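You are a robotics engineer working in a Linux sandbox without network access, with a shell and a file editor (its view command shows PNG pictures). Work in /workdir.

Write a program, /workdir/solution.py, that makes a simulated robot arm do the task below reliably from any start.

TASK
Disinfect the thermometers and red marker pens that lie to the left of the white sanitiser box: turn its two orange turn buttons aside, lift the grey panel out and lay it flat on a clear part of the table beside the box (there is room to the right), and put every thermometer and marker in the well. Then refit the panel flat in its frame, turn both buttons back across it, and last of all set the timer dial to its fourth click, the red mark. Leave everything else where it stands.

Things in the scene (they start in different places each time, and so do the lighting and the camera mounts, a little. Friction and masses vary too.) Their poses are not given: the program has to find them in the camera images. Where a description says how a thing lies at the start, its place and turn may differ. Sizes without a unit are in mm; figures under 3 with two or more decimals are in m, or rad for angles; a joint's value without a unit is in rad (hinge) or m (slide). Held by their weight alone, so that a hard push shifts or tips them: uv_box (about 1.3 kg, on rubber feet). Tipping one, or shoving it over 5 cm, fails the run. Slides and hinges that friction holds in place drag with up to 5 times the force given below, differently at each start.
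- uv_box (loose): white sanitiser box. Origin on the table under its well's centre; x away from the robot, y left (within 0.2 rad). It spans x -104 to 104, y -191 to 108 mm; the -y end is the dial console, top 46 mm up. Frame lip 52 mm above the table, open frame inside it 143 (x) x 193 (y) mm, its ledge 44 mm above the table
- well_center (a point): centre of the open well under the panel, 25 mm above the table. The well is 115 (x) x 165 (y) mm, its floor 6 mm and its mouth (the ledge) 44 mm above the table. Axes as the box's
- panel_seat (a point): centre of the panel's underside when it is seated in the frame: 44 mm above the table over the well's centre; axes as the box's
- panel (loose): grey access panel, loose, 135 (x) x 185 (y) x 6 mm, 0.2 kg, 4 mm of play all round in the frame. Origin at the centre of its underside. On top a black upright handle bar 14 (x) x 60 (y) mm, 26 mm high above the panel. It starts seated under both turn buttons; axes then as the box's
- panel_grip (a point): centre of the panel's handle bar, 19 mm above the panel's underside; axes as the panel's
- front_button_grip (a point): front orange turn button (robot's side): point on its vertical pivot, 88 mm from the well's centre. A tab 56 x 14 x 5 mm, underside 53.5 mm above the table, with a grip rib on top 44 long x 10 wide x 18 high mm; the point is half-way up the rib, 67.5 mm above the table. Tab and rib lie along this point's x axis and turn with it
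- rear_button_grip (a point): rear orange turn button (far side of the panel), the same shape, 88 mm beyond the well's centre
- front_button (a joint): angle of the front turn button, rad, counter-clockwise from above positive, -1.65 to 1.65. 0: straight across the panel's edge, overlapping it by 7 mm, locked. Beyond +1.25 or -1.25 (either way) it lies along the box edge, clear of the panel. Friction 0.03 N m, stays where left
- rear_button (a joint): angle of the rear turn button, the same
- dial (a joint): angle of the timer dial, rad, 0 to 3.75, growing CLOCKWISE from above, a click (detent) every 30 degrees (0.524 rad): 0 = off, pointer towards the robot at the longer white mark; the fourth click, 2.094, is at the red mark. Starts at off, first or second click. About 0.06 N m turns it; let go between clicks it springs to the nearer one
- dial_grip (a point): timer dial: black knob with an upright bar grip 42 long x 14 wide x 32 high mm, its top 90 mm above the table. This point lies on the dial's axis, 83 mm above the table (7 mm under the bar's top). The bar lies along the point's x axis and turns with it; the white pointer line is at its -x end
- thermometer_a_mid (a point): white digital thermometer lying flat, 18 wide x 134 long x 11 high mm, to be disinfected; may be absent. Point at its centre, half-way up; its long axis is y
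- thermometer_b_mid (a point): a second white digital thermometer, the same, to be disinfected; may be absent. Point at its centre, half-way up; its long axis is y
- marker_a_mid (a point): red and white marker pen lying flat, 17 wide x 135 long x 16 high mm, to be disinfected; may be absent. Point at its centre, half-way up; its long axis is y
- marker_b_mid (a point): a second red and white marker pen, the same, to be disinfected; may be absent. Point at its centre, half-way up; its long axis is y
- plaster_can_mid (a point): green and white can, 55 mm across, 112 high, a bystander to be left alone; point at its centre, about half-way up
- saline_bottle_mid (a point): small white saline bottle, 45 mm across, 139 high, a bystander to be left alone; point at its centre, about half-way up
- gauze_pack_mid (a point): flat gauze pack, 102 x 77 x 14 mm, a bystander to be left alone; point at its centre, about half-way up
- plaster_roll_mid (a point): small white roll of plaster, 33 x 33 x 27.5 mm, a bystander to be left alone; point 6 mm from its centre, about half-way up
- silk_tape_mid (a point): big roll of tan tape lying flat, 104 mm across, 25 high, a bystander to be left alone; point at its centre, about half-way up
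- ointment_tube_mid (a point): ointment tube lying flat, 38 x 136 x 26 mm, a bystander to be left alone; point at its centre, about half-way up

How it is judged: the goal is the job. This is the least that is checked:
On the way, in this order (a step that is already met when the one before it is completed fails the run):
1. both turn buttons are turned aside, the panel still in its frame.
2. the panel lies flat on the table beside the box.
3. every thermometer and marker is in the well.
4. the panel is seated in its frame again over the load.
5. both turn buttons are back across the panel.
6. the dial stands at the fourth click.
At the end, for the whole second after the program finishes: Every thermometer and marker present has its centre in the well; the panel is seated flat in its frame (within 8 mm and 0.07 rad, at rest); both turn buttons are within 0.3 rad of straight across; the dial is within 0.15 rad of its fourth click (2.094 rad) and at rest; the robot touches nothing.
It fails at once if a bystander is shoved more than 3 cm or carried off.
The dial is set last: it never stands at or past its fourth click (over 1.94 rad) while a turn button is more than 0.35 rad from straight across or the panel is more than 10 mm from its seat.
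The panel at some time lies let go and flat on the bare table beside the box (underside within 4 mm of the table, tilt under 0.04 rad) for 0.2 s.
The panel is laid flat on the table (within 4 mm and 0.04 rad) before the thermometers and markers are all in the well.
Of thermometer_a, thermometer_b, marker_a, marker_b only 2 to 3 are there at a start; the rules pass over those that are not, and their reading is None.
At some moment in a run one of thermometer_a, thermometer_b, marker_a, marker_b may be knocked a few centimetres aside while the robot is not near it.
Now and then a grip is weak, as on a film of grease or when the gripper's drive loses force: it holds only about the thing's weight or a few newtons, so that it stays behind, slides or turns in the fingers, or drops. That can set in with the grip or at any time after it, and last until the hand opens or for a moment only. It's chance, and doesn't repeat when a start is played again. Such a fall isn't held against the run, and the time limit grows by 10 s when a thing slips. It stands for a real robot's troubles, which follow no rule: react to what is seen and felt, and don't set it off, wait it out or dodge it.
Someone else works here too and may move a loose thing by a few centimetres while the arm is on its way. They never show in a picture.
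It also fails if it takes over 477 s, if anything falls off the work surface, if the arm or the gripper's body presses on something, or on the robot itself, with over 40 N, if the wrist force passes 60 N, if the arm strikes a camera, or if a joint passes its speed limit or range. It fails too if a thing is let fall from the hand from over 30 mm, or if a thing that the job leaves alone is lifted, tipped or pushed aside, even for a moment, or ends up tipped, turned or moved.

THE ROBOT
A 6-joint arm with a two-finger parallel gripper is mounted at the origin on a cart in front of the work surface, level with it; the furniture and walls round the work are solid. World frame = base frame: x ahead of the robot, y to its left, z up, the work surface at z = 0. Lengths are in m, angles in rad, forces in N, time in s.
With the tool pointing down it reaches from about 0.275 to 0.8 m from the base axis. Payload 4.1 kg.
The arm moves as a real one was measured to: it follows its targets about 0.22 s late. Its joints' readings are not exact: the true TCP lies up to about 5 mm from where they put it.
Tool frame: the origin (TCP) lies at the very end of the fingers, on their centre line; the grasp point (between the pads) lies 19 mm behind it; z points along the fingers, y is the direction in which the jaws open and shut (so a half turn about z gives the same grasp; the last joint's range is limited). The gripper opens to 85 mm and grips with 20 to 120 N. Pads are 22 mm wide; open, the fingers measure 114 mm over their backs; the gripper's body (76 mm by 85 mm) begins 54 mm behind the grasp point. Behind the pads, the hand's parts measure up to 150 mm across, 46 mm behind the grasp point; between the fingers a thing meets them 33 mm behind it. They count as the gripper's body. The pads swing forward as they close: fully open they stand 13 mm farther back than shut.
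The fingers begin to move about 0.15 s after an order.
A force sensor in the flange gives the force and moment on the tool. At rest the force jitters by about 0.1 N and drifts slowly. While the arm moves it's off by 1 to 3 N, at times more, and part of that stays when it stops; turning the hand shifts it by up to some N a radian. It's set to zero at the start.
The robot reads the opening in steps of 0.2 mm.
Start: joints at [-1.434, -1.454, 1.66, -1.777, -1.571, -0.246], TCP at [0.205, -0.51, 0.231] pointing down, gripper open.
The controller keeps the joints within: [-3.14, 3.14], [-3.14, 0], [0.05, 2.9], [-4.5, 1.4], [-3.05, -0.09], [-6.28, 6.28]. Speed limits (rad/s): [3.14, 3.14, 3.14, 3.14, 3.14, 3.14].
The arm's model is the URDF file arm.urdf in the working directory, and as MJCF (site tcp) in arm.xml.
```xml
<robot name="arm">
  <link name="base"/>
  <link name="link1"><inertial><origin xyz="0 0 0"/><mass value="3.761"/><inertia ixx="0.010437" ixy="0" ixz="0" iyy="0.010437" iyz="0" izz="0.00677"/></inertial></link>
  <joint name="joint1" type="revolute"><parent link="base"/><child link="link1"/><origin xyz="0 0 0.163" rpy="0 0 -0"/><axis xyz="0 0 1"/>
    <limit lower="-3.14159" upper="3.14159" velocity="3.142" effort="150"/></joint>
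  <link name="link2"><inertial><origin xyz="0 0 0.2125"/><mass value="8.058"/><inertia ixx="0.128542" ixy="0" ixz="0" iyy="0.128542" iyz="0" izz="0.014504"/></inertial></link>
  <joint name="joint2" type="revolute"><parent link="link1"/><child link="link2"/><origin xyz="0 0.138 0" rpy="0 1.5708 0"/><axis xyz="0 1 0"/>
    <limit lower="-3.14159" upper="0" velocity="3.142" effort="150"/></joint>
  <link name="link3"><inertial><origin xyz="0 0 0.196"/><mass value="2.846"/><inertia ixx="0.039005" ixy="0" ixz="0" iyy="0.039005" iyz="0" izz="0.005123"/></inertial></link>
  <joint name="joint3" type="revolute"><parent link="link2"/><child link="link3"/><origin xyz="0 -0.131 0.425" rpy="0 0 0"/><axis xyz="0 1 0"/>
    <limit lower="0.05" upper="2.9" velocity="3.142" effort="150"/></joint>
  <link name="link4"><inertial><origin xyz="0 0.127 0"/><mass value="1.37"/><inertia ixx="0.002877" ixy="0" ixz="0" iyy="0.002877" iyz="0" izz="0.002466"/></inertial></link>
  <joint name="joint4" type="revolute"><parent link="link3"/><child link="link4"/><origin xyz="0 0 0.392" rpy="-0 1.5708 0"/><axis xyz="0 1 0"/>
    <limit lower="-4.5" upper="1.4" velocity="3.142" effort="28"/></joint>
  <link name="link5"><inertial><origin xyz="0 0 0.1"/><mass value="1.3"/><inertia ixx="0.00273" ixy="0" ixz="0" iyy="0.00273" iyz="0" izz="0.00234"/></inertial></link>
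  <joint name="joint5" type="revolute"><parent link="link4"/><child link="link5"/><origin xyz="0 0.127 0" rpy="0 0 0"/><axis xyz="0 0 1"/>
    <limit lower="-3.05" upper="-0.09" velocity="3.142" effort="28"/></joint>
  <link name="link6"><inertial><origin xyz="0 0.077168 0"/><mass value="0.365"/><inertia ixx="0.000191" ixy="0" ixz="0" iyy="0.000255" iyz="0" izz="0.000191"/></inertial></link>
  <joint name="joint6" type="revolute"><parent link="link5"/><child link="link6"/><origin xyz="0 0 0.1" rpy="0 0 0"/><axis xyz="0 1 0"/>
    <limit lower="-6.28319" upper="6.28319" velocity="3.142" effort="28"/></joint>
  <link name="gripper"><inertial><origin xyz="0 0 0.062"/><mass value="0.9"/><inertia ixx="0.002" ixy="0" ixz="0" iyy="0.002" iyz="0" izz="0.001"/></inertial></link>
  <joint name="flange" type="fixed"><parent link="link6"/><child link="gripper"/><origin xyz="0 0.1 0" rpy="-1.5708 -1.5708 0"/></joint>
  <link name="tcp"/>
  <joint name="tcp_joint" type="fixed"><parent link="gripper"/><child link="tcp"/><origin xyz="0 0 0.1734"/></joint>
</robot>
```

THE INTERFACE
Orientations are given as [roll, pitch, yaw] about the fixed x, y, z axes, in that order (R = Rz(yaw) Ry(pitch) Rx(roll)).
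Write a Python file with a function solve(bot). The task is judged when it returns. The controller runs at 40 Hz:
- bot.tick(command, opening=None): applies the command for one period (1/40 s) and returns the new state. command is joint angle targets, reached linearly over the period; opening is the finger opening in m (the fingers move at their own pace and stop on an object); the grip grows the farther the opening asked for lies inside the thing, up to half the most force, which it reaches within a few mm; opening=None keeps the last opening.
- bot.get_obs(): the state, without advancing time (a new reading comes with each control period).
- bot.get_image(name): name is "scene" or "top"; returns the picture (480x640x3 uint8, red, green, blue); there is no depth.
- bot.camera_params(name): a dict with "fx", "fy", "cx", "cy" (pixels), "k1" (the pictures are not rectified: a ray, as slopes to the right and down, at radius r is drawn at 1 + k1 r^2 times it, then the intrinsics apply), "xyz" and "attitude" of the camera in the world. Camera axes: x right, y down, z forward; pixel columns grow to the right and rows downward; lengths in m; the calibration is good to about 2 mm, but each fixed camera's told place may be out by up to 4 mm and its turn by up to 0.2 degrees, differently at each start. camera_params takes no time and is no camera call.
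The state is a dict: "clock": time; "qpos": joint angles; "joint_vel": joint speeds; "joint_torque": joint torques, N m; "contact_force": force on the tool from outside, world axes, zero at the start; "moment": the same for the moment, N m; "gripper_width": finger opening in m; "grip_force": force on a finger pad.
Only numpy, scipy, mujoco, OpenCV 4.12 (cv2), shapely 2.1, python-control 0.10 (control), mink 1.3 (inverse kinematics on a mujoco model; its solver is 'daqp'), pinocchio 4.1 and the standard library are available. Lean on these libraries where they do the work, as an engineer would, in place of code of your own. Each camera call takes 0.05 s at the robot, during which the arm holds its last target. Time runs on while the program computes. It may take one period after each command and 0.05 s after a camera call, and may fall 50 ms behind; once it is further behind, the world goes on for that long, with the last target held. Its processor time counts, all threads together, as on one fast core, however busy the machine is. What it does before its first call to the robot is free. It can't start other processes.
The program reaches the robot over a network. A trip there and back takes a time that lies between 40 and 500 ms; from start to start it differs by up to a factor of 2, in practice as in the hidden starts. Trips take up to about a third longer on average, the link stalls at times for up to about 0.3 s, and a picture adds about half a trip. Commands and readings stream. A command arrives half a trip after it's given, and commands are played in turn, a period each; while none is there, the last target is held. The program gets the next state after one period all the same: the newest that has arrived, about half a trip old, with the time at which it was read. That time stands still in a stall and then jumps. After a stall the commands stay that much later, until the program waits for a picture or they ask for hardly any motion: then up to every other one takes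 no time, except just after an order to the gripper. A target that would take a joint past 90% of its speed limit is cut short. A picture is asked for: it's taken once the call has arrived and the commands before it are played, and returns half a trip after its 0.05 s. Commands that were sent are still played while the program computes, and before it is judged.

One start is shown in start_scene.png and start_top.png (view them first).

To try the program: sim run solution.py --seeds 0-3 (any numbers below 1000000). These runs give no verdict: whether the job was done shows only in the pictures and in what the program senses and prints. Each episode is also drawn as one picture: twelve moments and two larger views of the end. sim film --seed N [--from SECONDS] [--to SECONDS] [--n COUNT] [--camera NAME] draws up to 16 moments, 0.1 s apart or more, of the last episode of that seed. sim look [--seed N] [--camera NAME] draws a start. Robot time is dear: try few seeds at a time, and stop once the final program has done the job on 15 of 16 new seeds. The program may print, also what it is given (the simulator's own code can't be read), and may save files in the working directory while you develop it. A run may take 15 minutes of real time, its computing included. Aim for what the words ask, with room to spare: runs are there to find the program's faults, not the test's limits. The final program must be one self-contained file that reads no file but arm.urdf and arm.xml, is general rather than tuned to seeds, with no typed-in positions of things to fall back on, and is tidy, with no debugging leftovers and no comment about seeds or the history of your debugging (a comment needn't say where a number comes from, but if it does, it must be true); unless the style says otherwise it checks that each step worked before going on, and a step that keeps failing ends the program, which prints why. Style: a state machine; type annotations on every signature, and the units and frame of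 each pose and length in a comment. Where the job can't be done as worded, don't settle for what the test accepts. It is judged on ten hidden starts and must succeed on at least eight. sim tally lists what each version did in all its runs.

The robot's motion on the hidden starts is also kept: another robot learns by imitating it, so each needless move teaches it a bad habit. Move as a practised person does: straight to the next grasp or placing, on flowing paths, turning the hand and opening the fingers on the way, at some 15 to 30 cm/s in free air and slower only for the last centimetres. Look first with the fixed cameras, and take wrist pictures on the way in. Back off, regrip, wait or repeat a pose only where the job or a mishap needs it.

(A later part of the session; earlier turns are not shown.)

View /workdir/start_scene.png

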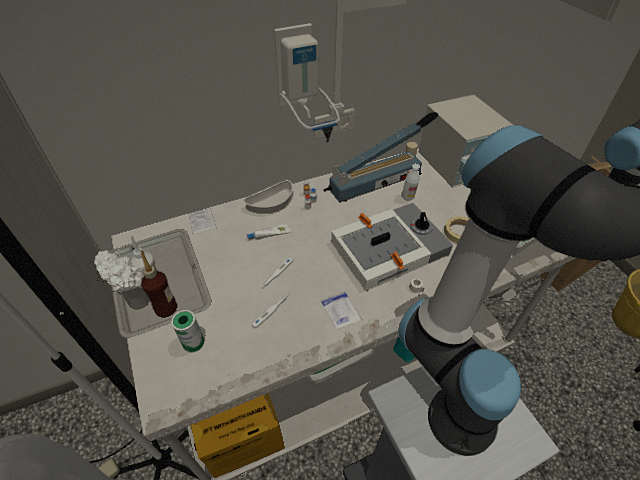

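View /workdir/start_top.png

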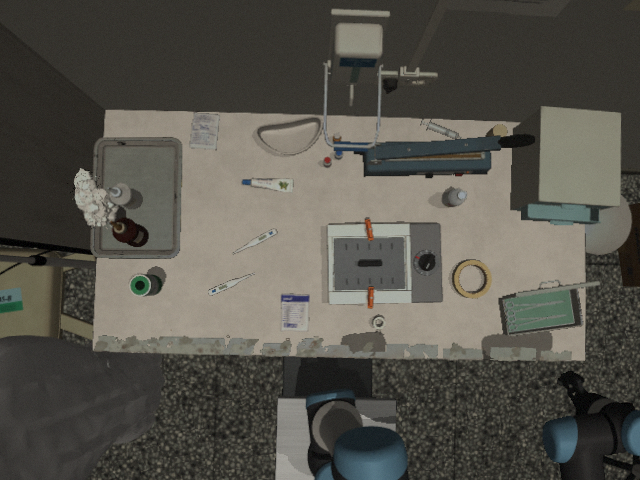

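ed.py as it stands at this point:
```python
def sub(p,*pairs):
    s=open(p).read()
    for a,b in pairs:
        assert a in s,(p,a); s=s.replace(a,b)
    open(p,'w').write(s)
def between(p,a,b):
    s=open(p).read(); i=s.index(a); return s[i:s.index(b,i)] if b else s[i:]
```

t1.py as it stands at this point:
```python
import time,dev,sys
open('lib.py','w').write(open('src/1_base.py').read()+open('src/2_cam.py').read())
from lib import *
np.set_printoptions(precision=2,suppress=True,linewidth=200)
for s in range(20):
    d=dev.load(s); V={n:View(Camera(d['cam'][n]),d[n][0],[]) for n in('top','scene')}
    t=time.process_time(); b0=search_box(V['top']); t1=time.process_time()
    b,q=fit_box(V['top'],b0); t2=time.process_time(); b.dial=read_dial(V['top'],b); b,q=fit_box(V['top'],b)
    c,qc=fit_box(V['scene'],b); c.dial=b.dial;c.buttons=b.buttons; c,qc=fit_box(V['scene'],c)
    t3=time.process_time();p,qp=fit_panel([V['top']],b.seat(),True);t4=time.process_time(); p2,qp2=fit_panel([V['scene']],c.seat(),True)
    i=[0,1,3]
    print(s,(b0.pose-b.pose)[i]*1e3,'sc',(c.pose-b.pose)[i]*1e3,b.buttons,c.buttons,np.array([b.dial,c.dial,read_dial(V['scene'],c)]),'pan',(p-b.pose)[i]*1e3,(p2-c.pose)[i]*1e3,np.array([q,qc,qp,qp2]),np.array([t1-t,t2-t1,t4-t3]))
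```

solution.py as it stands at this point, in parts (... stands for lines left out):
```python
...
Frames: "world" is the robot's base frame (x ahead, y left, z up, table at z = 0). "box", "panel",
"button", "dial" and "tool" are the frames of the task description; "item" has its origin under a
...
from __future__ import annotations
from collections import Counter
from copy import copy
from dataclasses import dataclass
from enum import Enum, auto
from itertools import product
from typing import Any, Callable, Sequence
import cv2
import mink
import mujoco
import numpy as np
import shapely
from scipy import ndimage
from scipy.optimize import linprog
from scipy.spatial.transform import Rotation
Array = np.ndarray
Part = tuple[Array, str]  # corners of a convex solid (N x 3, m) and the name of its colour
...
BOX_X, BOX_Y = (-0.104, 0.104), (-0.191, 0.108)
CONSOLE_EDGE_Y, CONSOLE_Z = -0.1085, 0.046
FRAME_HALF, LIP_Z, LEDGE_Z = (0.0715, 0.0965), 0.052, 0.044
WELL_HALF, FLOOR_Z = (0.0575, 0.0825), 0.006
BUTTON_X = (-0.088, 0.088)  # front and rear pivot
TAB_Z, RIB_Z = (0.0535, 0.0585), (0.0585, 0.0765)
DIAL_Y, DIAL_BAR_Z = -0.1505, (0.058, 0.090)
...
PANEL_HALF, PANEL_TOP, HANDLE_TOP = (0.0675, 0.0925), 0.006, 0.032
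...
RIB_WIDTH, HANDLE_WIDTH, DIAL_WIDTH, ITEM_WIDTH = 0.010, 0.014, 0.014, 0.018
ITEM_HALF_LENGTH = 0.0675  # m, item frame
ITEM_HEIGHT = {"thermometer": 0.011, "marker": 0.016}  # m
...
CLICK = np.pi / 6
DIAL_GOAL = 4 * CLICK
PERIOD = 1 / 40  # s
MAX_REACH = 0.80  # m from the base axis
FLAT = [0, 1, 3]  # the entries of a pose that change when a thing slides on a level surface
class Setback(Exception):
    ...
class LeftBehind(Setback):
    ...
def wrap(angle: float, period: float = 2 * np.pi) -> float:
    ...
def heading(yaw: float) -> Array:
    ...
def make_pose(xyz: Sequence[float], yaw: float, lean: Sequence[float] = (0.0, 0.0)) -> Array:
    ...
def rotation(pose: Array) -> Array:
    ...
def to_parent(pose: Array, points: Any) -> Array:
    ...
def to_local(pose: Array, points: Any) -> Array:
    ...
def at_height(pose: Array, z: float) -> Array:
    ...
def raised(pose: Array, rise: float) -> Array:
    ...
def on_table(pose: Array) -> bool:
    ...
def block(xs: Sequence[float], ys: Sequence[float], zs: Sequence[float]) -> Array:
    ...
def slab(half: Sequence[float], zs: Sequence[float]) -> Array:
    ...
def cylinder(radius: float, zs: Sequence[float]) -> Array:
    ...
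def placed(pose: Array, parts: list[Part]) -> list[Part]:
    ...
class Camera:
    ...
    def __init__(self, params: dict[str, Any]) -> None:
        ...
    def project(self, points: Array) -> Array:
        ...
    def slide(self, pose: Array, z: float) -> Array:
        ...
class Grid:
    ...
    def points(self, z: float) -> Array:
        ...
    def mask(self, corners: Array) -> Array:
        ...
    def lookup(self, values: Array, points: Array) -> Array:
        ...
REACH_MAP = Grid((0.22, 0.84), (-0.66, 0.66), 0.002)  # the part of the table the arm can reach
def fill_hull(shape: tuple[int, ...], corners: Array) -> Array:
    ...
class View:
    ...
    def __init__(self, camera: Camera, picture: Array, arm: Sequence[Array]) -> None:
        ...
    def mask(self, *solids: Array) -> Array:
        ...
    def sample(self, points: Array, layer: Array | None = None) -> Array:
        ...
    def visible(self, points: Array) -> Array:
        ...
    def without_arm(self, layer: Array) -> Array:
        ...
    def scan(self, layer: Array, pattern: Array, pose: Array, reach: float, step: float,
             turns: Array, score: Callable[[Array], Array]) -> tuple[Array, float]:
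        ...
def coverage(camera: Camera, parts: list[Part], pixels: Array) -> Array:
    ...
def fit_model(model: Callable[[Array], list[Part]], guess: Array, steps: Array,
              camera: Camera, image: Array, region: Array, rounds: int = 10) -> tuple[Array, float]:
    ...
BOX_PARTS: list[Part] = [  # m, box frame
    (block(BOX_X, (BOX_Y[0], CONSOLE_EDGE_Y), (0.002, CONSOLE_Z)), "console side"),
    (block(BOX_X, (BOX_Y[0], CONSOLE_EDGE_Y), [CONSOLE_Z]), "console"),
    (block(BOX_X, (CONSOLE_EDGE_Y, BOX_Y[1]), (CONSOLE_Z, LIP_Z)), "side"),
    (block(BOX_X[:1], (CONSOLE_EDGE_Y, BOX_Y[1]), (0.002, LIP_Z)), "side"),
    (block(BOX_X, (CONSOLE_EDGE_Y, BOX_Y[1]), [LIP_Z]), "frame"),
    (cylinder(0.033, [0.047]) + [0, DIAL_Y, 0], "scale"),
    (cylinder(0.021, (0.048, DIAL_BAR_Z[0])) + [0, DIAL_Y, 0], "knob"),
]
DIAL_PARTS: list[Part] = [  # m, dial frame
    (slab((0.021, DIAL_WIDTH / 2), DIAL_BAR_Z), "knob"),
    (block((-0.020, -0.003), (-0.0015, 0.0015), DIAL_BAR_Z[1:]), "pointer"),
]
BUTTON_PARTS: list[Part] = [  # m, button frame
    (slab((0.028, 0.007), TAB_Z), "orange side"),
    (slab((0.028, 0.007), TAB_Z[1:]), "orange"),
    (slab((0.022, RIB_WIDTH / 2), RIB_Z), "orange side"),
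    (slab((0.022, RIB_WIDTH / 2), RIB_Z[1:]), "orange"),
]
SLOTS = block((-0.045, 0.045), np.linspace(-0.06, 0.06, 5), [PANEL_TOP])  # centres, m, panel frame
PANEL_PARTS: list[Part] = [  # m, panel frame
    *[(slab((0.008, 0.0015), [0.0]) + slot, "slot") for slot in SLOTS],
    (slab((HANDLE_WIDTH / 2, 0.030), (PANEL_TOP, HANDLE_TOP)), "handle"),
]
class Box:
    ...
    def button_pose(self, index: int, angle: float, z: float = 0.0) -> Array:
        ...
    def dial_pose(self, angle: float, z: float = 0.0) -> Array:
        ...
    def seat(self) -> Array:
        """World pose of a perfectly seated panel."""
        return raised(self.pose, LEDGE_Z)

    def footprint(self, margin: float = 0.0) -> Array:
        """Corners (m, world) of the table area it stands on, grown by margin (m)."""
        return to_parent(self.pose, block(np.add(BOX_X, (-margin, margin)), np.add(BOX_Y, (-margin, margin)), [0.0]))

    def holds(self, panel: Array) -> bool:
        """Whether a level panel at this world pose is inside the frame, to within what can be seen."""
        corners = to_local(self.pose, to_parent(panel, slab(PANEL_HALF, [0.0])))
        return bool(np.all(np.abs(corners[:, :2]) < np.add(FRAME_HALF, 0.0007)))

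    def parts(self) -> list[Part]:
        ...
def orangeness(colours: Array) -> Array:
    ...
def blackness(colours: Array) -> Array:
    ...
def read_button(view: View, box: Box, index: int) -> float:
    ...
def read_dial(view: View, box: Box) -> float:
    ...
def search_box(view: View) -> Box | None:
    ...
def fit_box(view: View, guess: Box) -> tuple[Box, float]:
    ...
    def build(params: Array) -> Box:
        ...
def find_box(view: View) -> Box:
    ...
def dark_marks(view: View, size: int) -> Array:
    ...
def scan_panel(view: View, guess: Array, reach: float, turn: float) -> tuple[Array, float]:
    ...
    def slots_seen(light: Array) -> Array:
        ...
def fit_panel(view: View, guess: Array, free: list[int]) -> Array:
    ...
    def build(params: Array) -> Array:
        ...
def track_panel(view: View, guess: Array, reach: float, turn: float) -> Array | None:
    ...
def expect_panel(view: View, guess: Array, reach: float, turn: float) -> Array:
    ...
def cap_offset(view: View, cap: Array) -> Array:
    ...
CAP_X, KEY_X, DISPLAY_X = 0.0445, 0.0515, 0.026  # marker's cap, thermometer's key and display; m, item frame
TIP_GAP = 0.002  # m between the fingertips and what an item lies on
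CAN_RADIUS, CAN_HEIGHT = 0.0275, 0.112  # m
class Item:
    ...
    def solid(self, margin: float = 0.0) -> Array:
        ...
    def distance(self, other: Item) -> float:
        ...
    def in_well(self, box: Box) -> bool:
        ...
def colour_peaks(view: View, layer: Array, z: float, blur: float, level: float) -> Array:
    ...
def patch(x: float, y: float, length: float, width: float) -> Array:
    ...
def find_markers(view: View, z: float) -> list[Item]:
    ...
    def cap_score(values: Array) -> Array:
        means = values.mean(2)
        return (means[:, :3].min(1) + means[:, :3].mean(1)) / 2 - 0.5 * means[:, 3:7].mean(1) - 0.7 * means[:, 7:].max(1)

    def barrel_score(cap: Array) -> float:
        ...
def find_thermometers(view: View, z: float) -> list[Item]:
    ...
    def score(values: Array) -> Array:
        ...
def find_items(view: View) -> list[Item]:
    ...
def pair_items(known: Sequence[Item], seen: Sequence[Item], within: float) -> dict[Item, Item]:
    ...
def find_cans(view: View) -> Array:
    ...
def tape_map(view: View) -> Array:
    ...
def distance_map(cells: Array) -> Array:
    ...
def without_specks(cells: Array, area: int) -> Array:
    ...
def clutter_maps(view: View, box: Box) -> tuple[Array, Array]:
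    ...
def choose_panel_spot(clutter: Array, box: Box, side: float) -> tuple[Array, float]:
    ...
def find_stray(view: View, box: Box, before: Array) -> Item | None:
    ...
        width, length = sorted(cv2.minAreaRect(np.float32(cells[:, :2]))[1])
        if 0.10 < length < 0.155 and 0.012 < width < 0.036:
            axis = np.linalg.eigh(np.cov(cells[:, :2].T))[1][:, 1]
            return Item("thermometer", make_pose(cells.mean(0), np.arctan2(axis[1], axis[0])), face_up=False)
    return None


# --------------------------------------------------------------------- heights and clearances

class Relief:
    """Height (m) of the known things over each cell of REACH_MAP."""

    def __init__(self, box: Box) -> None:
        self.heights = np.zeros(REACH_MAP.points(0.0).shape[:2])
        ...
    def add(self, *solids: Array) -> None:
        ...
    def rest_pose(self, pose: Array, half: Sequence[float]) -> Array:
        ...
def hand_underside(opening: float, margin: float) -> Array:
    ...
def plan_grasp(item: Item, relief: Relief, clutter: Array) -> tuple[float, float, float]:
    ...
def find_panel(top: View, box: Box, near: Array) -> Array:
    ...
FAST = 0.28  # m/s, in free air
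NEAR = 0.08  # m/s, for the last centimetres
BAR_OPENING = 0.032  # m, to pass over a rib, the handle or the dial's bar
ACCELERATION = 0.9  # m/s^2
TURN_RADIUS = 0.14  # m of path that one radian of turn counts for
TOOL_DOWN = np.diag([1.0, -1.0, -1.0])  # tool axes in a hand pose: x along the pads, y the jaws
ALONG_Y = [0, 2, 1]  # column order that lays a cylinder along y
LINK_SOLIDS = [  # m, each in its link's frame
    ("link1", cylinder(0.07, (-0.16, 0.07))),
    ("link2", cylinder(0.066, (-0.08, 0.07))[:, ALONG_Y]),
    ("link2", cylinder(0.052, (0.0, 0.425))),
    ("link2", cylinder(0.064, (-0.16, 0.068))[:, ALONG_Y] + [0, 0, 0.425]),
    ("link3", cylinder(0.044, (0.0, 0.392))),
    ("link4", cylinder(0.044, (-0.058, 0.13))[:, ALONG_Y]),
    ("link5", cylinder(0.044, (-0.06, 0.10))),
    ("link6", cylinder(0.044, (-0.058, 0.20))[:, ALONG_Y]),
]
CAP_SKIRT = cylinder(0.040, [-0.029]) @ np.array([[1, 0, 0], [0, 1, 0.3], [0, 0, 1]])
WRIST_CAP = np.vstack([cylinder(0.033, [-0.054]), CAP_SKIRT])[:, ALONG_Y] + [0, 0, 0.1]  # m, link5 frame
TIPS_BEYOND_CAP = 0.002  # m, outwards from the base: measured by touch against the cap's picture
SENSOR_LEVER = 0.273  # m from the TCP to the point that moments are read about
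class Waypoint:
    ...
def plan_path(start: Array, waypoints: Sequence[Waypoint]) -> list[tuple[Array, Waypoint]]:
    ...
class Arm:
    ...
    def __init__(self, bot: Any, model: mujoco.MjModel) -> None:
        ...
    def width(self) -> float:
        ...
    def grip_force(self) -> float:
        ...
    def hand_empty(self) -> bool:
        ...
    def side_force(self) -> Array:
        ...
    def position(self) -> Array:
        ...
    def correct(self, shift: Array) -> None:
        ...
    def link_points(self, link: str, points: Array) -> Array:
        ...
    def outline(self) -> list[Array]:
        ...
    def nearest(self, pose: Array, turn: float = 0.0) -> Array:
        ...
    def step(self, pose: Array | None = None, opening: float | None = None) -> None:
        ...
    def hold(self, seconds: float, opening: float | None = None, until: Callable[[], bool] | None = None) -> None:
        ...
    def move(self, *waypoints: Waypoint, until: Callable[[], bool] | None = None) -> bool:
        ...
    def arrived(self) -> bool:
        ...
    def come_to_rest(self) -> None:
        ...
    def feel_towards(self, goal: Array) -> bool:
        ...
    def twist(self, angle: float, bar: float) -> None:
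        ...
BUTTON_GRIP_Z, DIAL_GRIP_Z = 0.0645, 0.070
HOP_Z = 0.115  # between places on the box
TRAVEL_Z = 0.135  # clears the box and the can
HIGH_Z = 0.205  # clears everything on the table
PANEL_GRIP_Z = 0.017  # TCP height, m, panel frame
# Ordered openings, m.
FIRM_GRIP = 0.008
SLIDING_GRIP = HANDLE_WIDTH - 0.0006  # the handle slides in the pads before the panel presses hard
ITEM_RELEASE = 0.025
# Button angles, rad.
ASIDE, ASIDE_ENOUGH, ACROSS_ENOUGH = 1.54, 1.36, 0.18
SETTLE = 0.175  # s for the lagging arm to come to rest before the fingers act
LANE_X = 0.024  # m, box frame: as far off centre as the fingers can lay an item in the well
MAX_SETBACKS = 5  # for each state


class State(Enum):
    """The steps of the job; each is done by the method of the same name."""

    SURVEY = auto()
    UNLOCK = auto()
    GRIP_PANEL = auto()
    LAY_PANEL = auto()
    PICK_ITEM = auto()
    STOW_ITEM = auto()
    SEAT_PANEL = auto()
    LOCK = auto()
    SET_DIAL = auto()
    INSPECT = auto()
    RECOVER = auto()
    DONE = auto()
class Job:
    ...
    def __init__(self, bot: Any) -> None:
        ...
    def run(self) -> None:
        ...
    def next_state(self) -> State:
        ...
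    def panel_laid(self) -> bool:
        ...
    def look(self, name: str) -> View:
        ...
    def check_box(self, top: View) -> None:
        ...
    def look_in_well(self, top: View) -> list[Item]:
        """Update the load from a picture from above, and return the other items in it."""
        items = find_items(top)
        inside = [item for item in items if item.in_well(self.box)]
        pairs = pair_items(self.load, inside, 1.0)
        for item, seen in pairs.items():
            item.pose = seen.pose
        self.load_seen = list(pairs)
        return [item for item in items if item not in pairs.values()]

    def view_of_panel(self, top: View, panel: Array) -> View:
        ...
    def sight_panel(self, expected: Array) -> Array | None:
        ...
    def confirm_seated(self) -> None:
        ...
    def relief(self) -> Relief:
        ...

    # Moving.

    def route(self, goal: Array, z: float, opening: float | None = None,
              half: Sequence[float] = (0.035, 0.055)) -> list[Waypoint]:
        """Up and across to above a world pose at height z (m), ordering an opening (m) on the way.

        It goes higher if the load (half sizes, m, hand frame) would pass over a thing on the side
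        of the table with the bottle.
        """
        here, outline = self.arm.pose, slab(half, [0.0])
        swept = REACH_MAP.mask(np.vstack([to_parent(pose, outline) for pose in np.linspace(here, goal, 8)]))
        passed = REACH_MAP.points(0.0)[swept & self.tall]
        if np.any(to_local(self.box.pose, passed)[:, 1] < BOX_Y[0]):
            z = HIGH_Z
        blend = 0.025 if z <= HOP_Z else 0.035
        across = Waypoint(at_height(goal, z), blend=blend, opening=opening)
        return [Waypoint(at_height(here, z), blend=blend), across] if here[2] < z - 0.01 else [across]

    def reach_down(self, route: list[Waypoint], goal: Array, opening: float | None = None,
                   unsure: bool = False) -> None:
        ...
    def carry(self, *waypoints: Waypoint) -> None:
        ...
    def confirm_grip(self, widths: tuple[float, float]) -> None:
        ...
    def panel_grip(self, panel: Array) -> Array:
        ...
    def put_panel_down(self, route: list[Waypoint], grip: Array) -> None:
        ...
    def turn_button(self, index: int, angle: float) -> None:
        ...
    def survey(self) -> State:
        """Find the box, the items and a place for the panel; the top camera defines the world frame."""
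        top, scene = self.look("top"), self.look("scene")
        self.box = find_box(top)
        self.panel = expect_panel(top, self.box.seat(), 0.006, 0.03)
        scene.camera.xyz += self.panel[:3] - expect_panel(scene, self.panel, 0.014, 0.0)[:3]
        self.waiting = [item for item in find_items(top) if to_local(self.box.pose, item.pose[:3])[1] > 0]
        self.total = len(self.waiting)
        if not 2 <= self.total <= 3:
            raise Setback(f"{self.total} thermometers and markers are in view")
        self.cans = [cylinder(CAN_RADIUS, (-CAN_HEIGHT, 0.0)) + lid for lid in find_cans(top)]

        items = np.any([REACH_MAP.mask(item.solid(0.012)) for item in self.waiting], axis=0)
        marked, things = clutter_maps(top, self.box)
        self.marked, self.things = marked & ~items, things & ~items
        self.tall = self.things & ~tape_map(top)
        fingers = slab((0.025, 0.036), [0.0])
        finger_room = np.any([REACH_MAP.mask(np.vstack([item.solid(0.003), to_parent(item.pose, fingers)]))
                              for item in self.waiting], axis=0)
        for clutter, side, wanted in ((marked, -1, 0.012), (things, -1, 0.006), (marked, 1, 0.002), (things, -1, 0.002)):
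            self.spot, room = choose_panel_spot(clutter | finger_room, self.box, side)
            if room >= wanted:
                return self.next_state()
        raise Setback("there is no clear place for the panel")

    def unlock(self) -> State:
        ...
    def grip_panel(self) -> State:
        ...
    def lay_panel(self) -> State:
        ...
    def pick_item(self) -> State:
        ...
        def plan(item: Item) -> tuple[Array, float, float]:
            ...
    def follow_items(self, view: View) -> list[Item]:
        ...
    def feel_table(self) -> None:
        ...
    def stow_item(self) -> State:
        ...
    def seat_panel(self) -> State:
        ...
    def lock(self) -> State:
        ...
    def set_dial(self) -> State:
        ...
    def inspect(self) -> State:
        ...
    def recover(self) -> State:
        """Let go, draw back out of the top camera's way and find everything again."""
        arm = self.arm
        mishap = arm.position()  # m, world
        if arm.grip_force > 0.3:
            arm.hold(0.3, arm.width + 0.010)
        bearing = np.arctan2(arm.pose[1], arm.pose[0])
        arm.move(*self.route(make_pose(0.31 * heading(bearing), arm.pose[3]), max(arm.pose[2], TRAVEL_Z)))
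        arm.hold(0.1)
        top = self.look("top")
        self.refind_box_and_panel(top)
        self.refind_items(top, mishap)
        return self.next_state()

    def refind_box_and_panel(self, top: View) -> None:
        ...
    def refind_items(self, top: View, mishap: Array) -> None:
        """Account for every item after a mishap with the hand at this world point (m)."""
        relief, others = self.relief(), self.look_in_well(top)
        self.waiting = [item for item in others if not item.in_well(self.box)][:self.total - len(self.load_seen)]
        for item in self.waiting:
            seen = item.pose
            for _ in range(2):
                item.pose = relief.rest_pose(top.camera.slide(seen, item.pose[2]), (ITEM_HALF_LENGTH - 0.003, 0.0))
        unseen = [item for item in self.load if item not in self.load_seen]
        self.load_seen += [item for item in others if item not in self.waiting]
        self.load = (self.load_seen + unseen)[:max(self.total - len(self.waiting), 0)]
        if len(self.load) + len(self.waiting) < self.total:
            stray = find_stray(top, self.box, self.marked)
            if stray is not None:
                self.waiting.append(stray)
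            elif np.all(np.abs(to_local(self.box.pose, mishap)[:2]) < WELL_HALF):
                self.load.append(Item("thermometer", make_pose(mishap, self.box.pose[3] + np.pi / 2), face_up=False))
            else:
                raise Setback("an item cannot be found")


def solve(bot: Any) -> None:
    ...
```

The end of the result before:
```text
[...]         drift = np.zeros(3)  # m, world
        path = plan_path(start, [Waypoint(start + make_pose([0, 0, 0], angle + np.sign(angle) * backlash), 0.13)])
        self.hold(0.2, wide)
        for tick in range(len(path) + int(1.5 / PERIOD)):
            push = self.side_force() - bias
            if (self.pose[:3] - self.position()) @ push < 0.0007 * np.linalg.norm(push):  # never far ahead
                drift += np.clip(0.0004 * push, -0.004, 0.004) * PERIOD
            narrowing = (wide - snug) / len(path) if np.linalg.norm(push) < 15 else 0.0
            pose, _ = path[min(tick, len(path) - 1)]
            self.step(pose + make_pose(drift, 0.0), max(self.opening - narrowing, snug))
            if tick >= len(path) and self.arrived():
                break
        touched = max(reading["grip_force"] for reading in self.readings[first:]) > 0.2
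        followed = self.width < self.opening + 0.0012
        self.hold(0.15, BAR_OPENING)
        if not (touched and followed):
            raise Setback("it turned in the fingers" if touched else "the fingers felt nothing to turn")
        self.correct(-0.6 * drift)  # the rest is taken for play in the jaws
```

```bash
cd /workdir; python3 - <<'E'
from ed import *
p='src/5_job.py'
sub(p,('the handle slides in the pads before the panel presses hard','light, so that the handle can slide in the pads as the panel lands'),
('SETTLE = 0.175','\nSETTLE = 0.175'),
('''        for clutter, side, wanted in ((marked, -1, 0.012), (things, -1, 0.006), (marked, 1, 0.002), (things, -1, 0.002)):
''','''        # Map, side and least clearance (m), in order of preference; left only if the right is crowded.
        choices = (marked, -1, 0.012), (things, -1, 0.006), (marked, 1, 0.002), (things, -1, 0.002)
        for clutter, side, wanted in choices:
'''),
('and return the other items in it.','and return the other items that it shows.'),
('''        return [item for item in items if item not in pairs.values()]
''','''        others = [item for item in items if item not in pairs.values()]
        # A stowed item whose coloured end is in the well is still there, even if its direction is misread.
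        heads_in = [item for item in others if self.box.over_well(to_parent(item.pose, [CAP_X, 0, 0]))]
        misread = pair_items([item for item in self.load if item not in pairs], heads_in, 1.0)
        return [item for item in others if item not in misread.values()]
'''),('np.all(np.abs(to_local(self.box.pose, mishap)[:2]) < WELL_HALF)','self.box.over_well(mishap)'),
('''        bearing = np.arctan2(arm.pose[1], arm.pose[0])
''','''        bearing = np.arctan2(arm.pose[1], arm.pose[0])  # rad, world
        if self.previous is State.RECOVER:  # the hand itself may hide what is missing
            bearing = max(bearing - 0.6, -1.2)
'''),('would pass over a thing on the side\n        of the table with the bottle.','would pass over a tall thing to the\n        right of the box.'))
sub('src/2_cam.py',('    def holds(self','''    def over_well(self, point: Array) -> bool:
        """Whether a world point (m) is in or above the well."""
        return bool(np.all(np.abs(to_local(self.pose, point)[:2]) < WELL_HALF))

    def holds(self'''))
sub('src/3_items.py',('''        means = values.mean(2)
        return (means[:, :3].min(1) + means[:, :3].mean(1)) / 2 - 0.5 * means[:, 3:7].mean(1) - 0.7 * means[:, 7:].max(1)''','''        inside, sides, ends = np.split(values.mean(2), [3, 7], axis=1)
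        return (inside.min(1) + inside.mean(1)) / 2 - 0.5 * sides.mean(1) - 0.7 * ends.max(1)'''),
('--------------------------------------------------------------------- heights and clearances','-------------------------------------------------------- room to grasp, and how fallen things rest'))
E
cat src/[1-5]*.py > solution.py; python3 -m pyflakes solution.py; time sim run solution.py --seeds 300-303
```

```text
seed 300: ran (85.82 s, 0.76 s of it while the program computed)
  peaks (forces smoothed over 0.04 s; joint_speed as a share of its limit): {'wrist_N': 29.33, 'joint_speed': 0.47}; upsets: ['thermometer_b was moved 15 mm at 24.9 s']
  printed:
    SEAT_PANEL: it stayed behind; looking again.
    Done: 3 items in the well, panel locked, dial at 2.13 rad.
seed 301: ran (76.0 s, 1.25 s of it while the program computed)
  peaks (forces smoothed over 0.04 s; joint_speed as a share of its limit): {'wrist_N': 18.35, 'joint_speed': 0.58}; upsets: ['marker_a was moved 23 mm at 28.4 s']
  printed:
    LAY_PANEL: the panel is not where it should be; looking again.
    Done: 2 items in the well, panel locked, dial at 2.14 rad.
seed 302: ran (81.29 s, 1.43 s of it while the program computed)
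  peaks (forces smoothed over 0.04 s; joint_speed as a share of its limit): {'wrist_N': 18.13, 'joint_speed': 0.59}; upsets: ['thermometer_a was moved 35 mm at 22.5 s']
  printed:
    PICK_ITEM: the thermometer is not where it was; looking again.
    PICK_ITEM: the thermometer is not where it was; looking again.
    Done: 3 items in the well, panel locked, dial at 2.12 rad.
seed 303: ran (71.59 s, 2.0 s of it while the program computed)
  peaks (forces smoothed over 0.04 s; joint_speed as a share of its limit): {'wrist_N': 14.78, 'joint_speed': 0.49}; upsets: ['marker_a knocked at 69.1 s']
  printed:
    PICK_ITEM: the thermometer is not where it was; looking again.
    Done: 2 items in the well, panel locked, dial at 2.12 rad.
seed 300 drawn, picture: /workdir/pics/film_42_300.png
seed 301 drawn, picture: /workdir/pics/film_42_301.png
seed 302 drawn, picture: /workdir/pics/film_42_302.png
seed 303 drawn, picture: /workdir/pics/film_42_303.png
4 run

real	3m11.298s
user	0m0.049s
sys	0m0.001s
```

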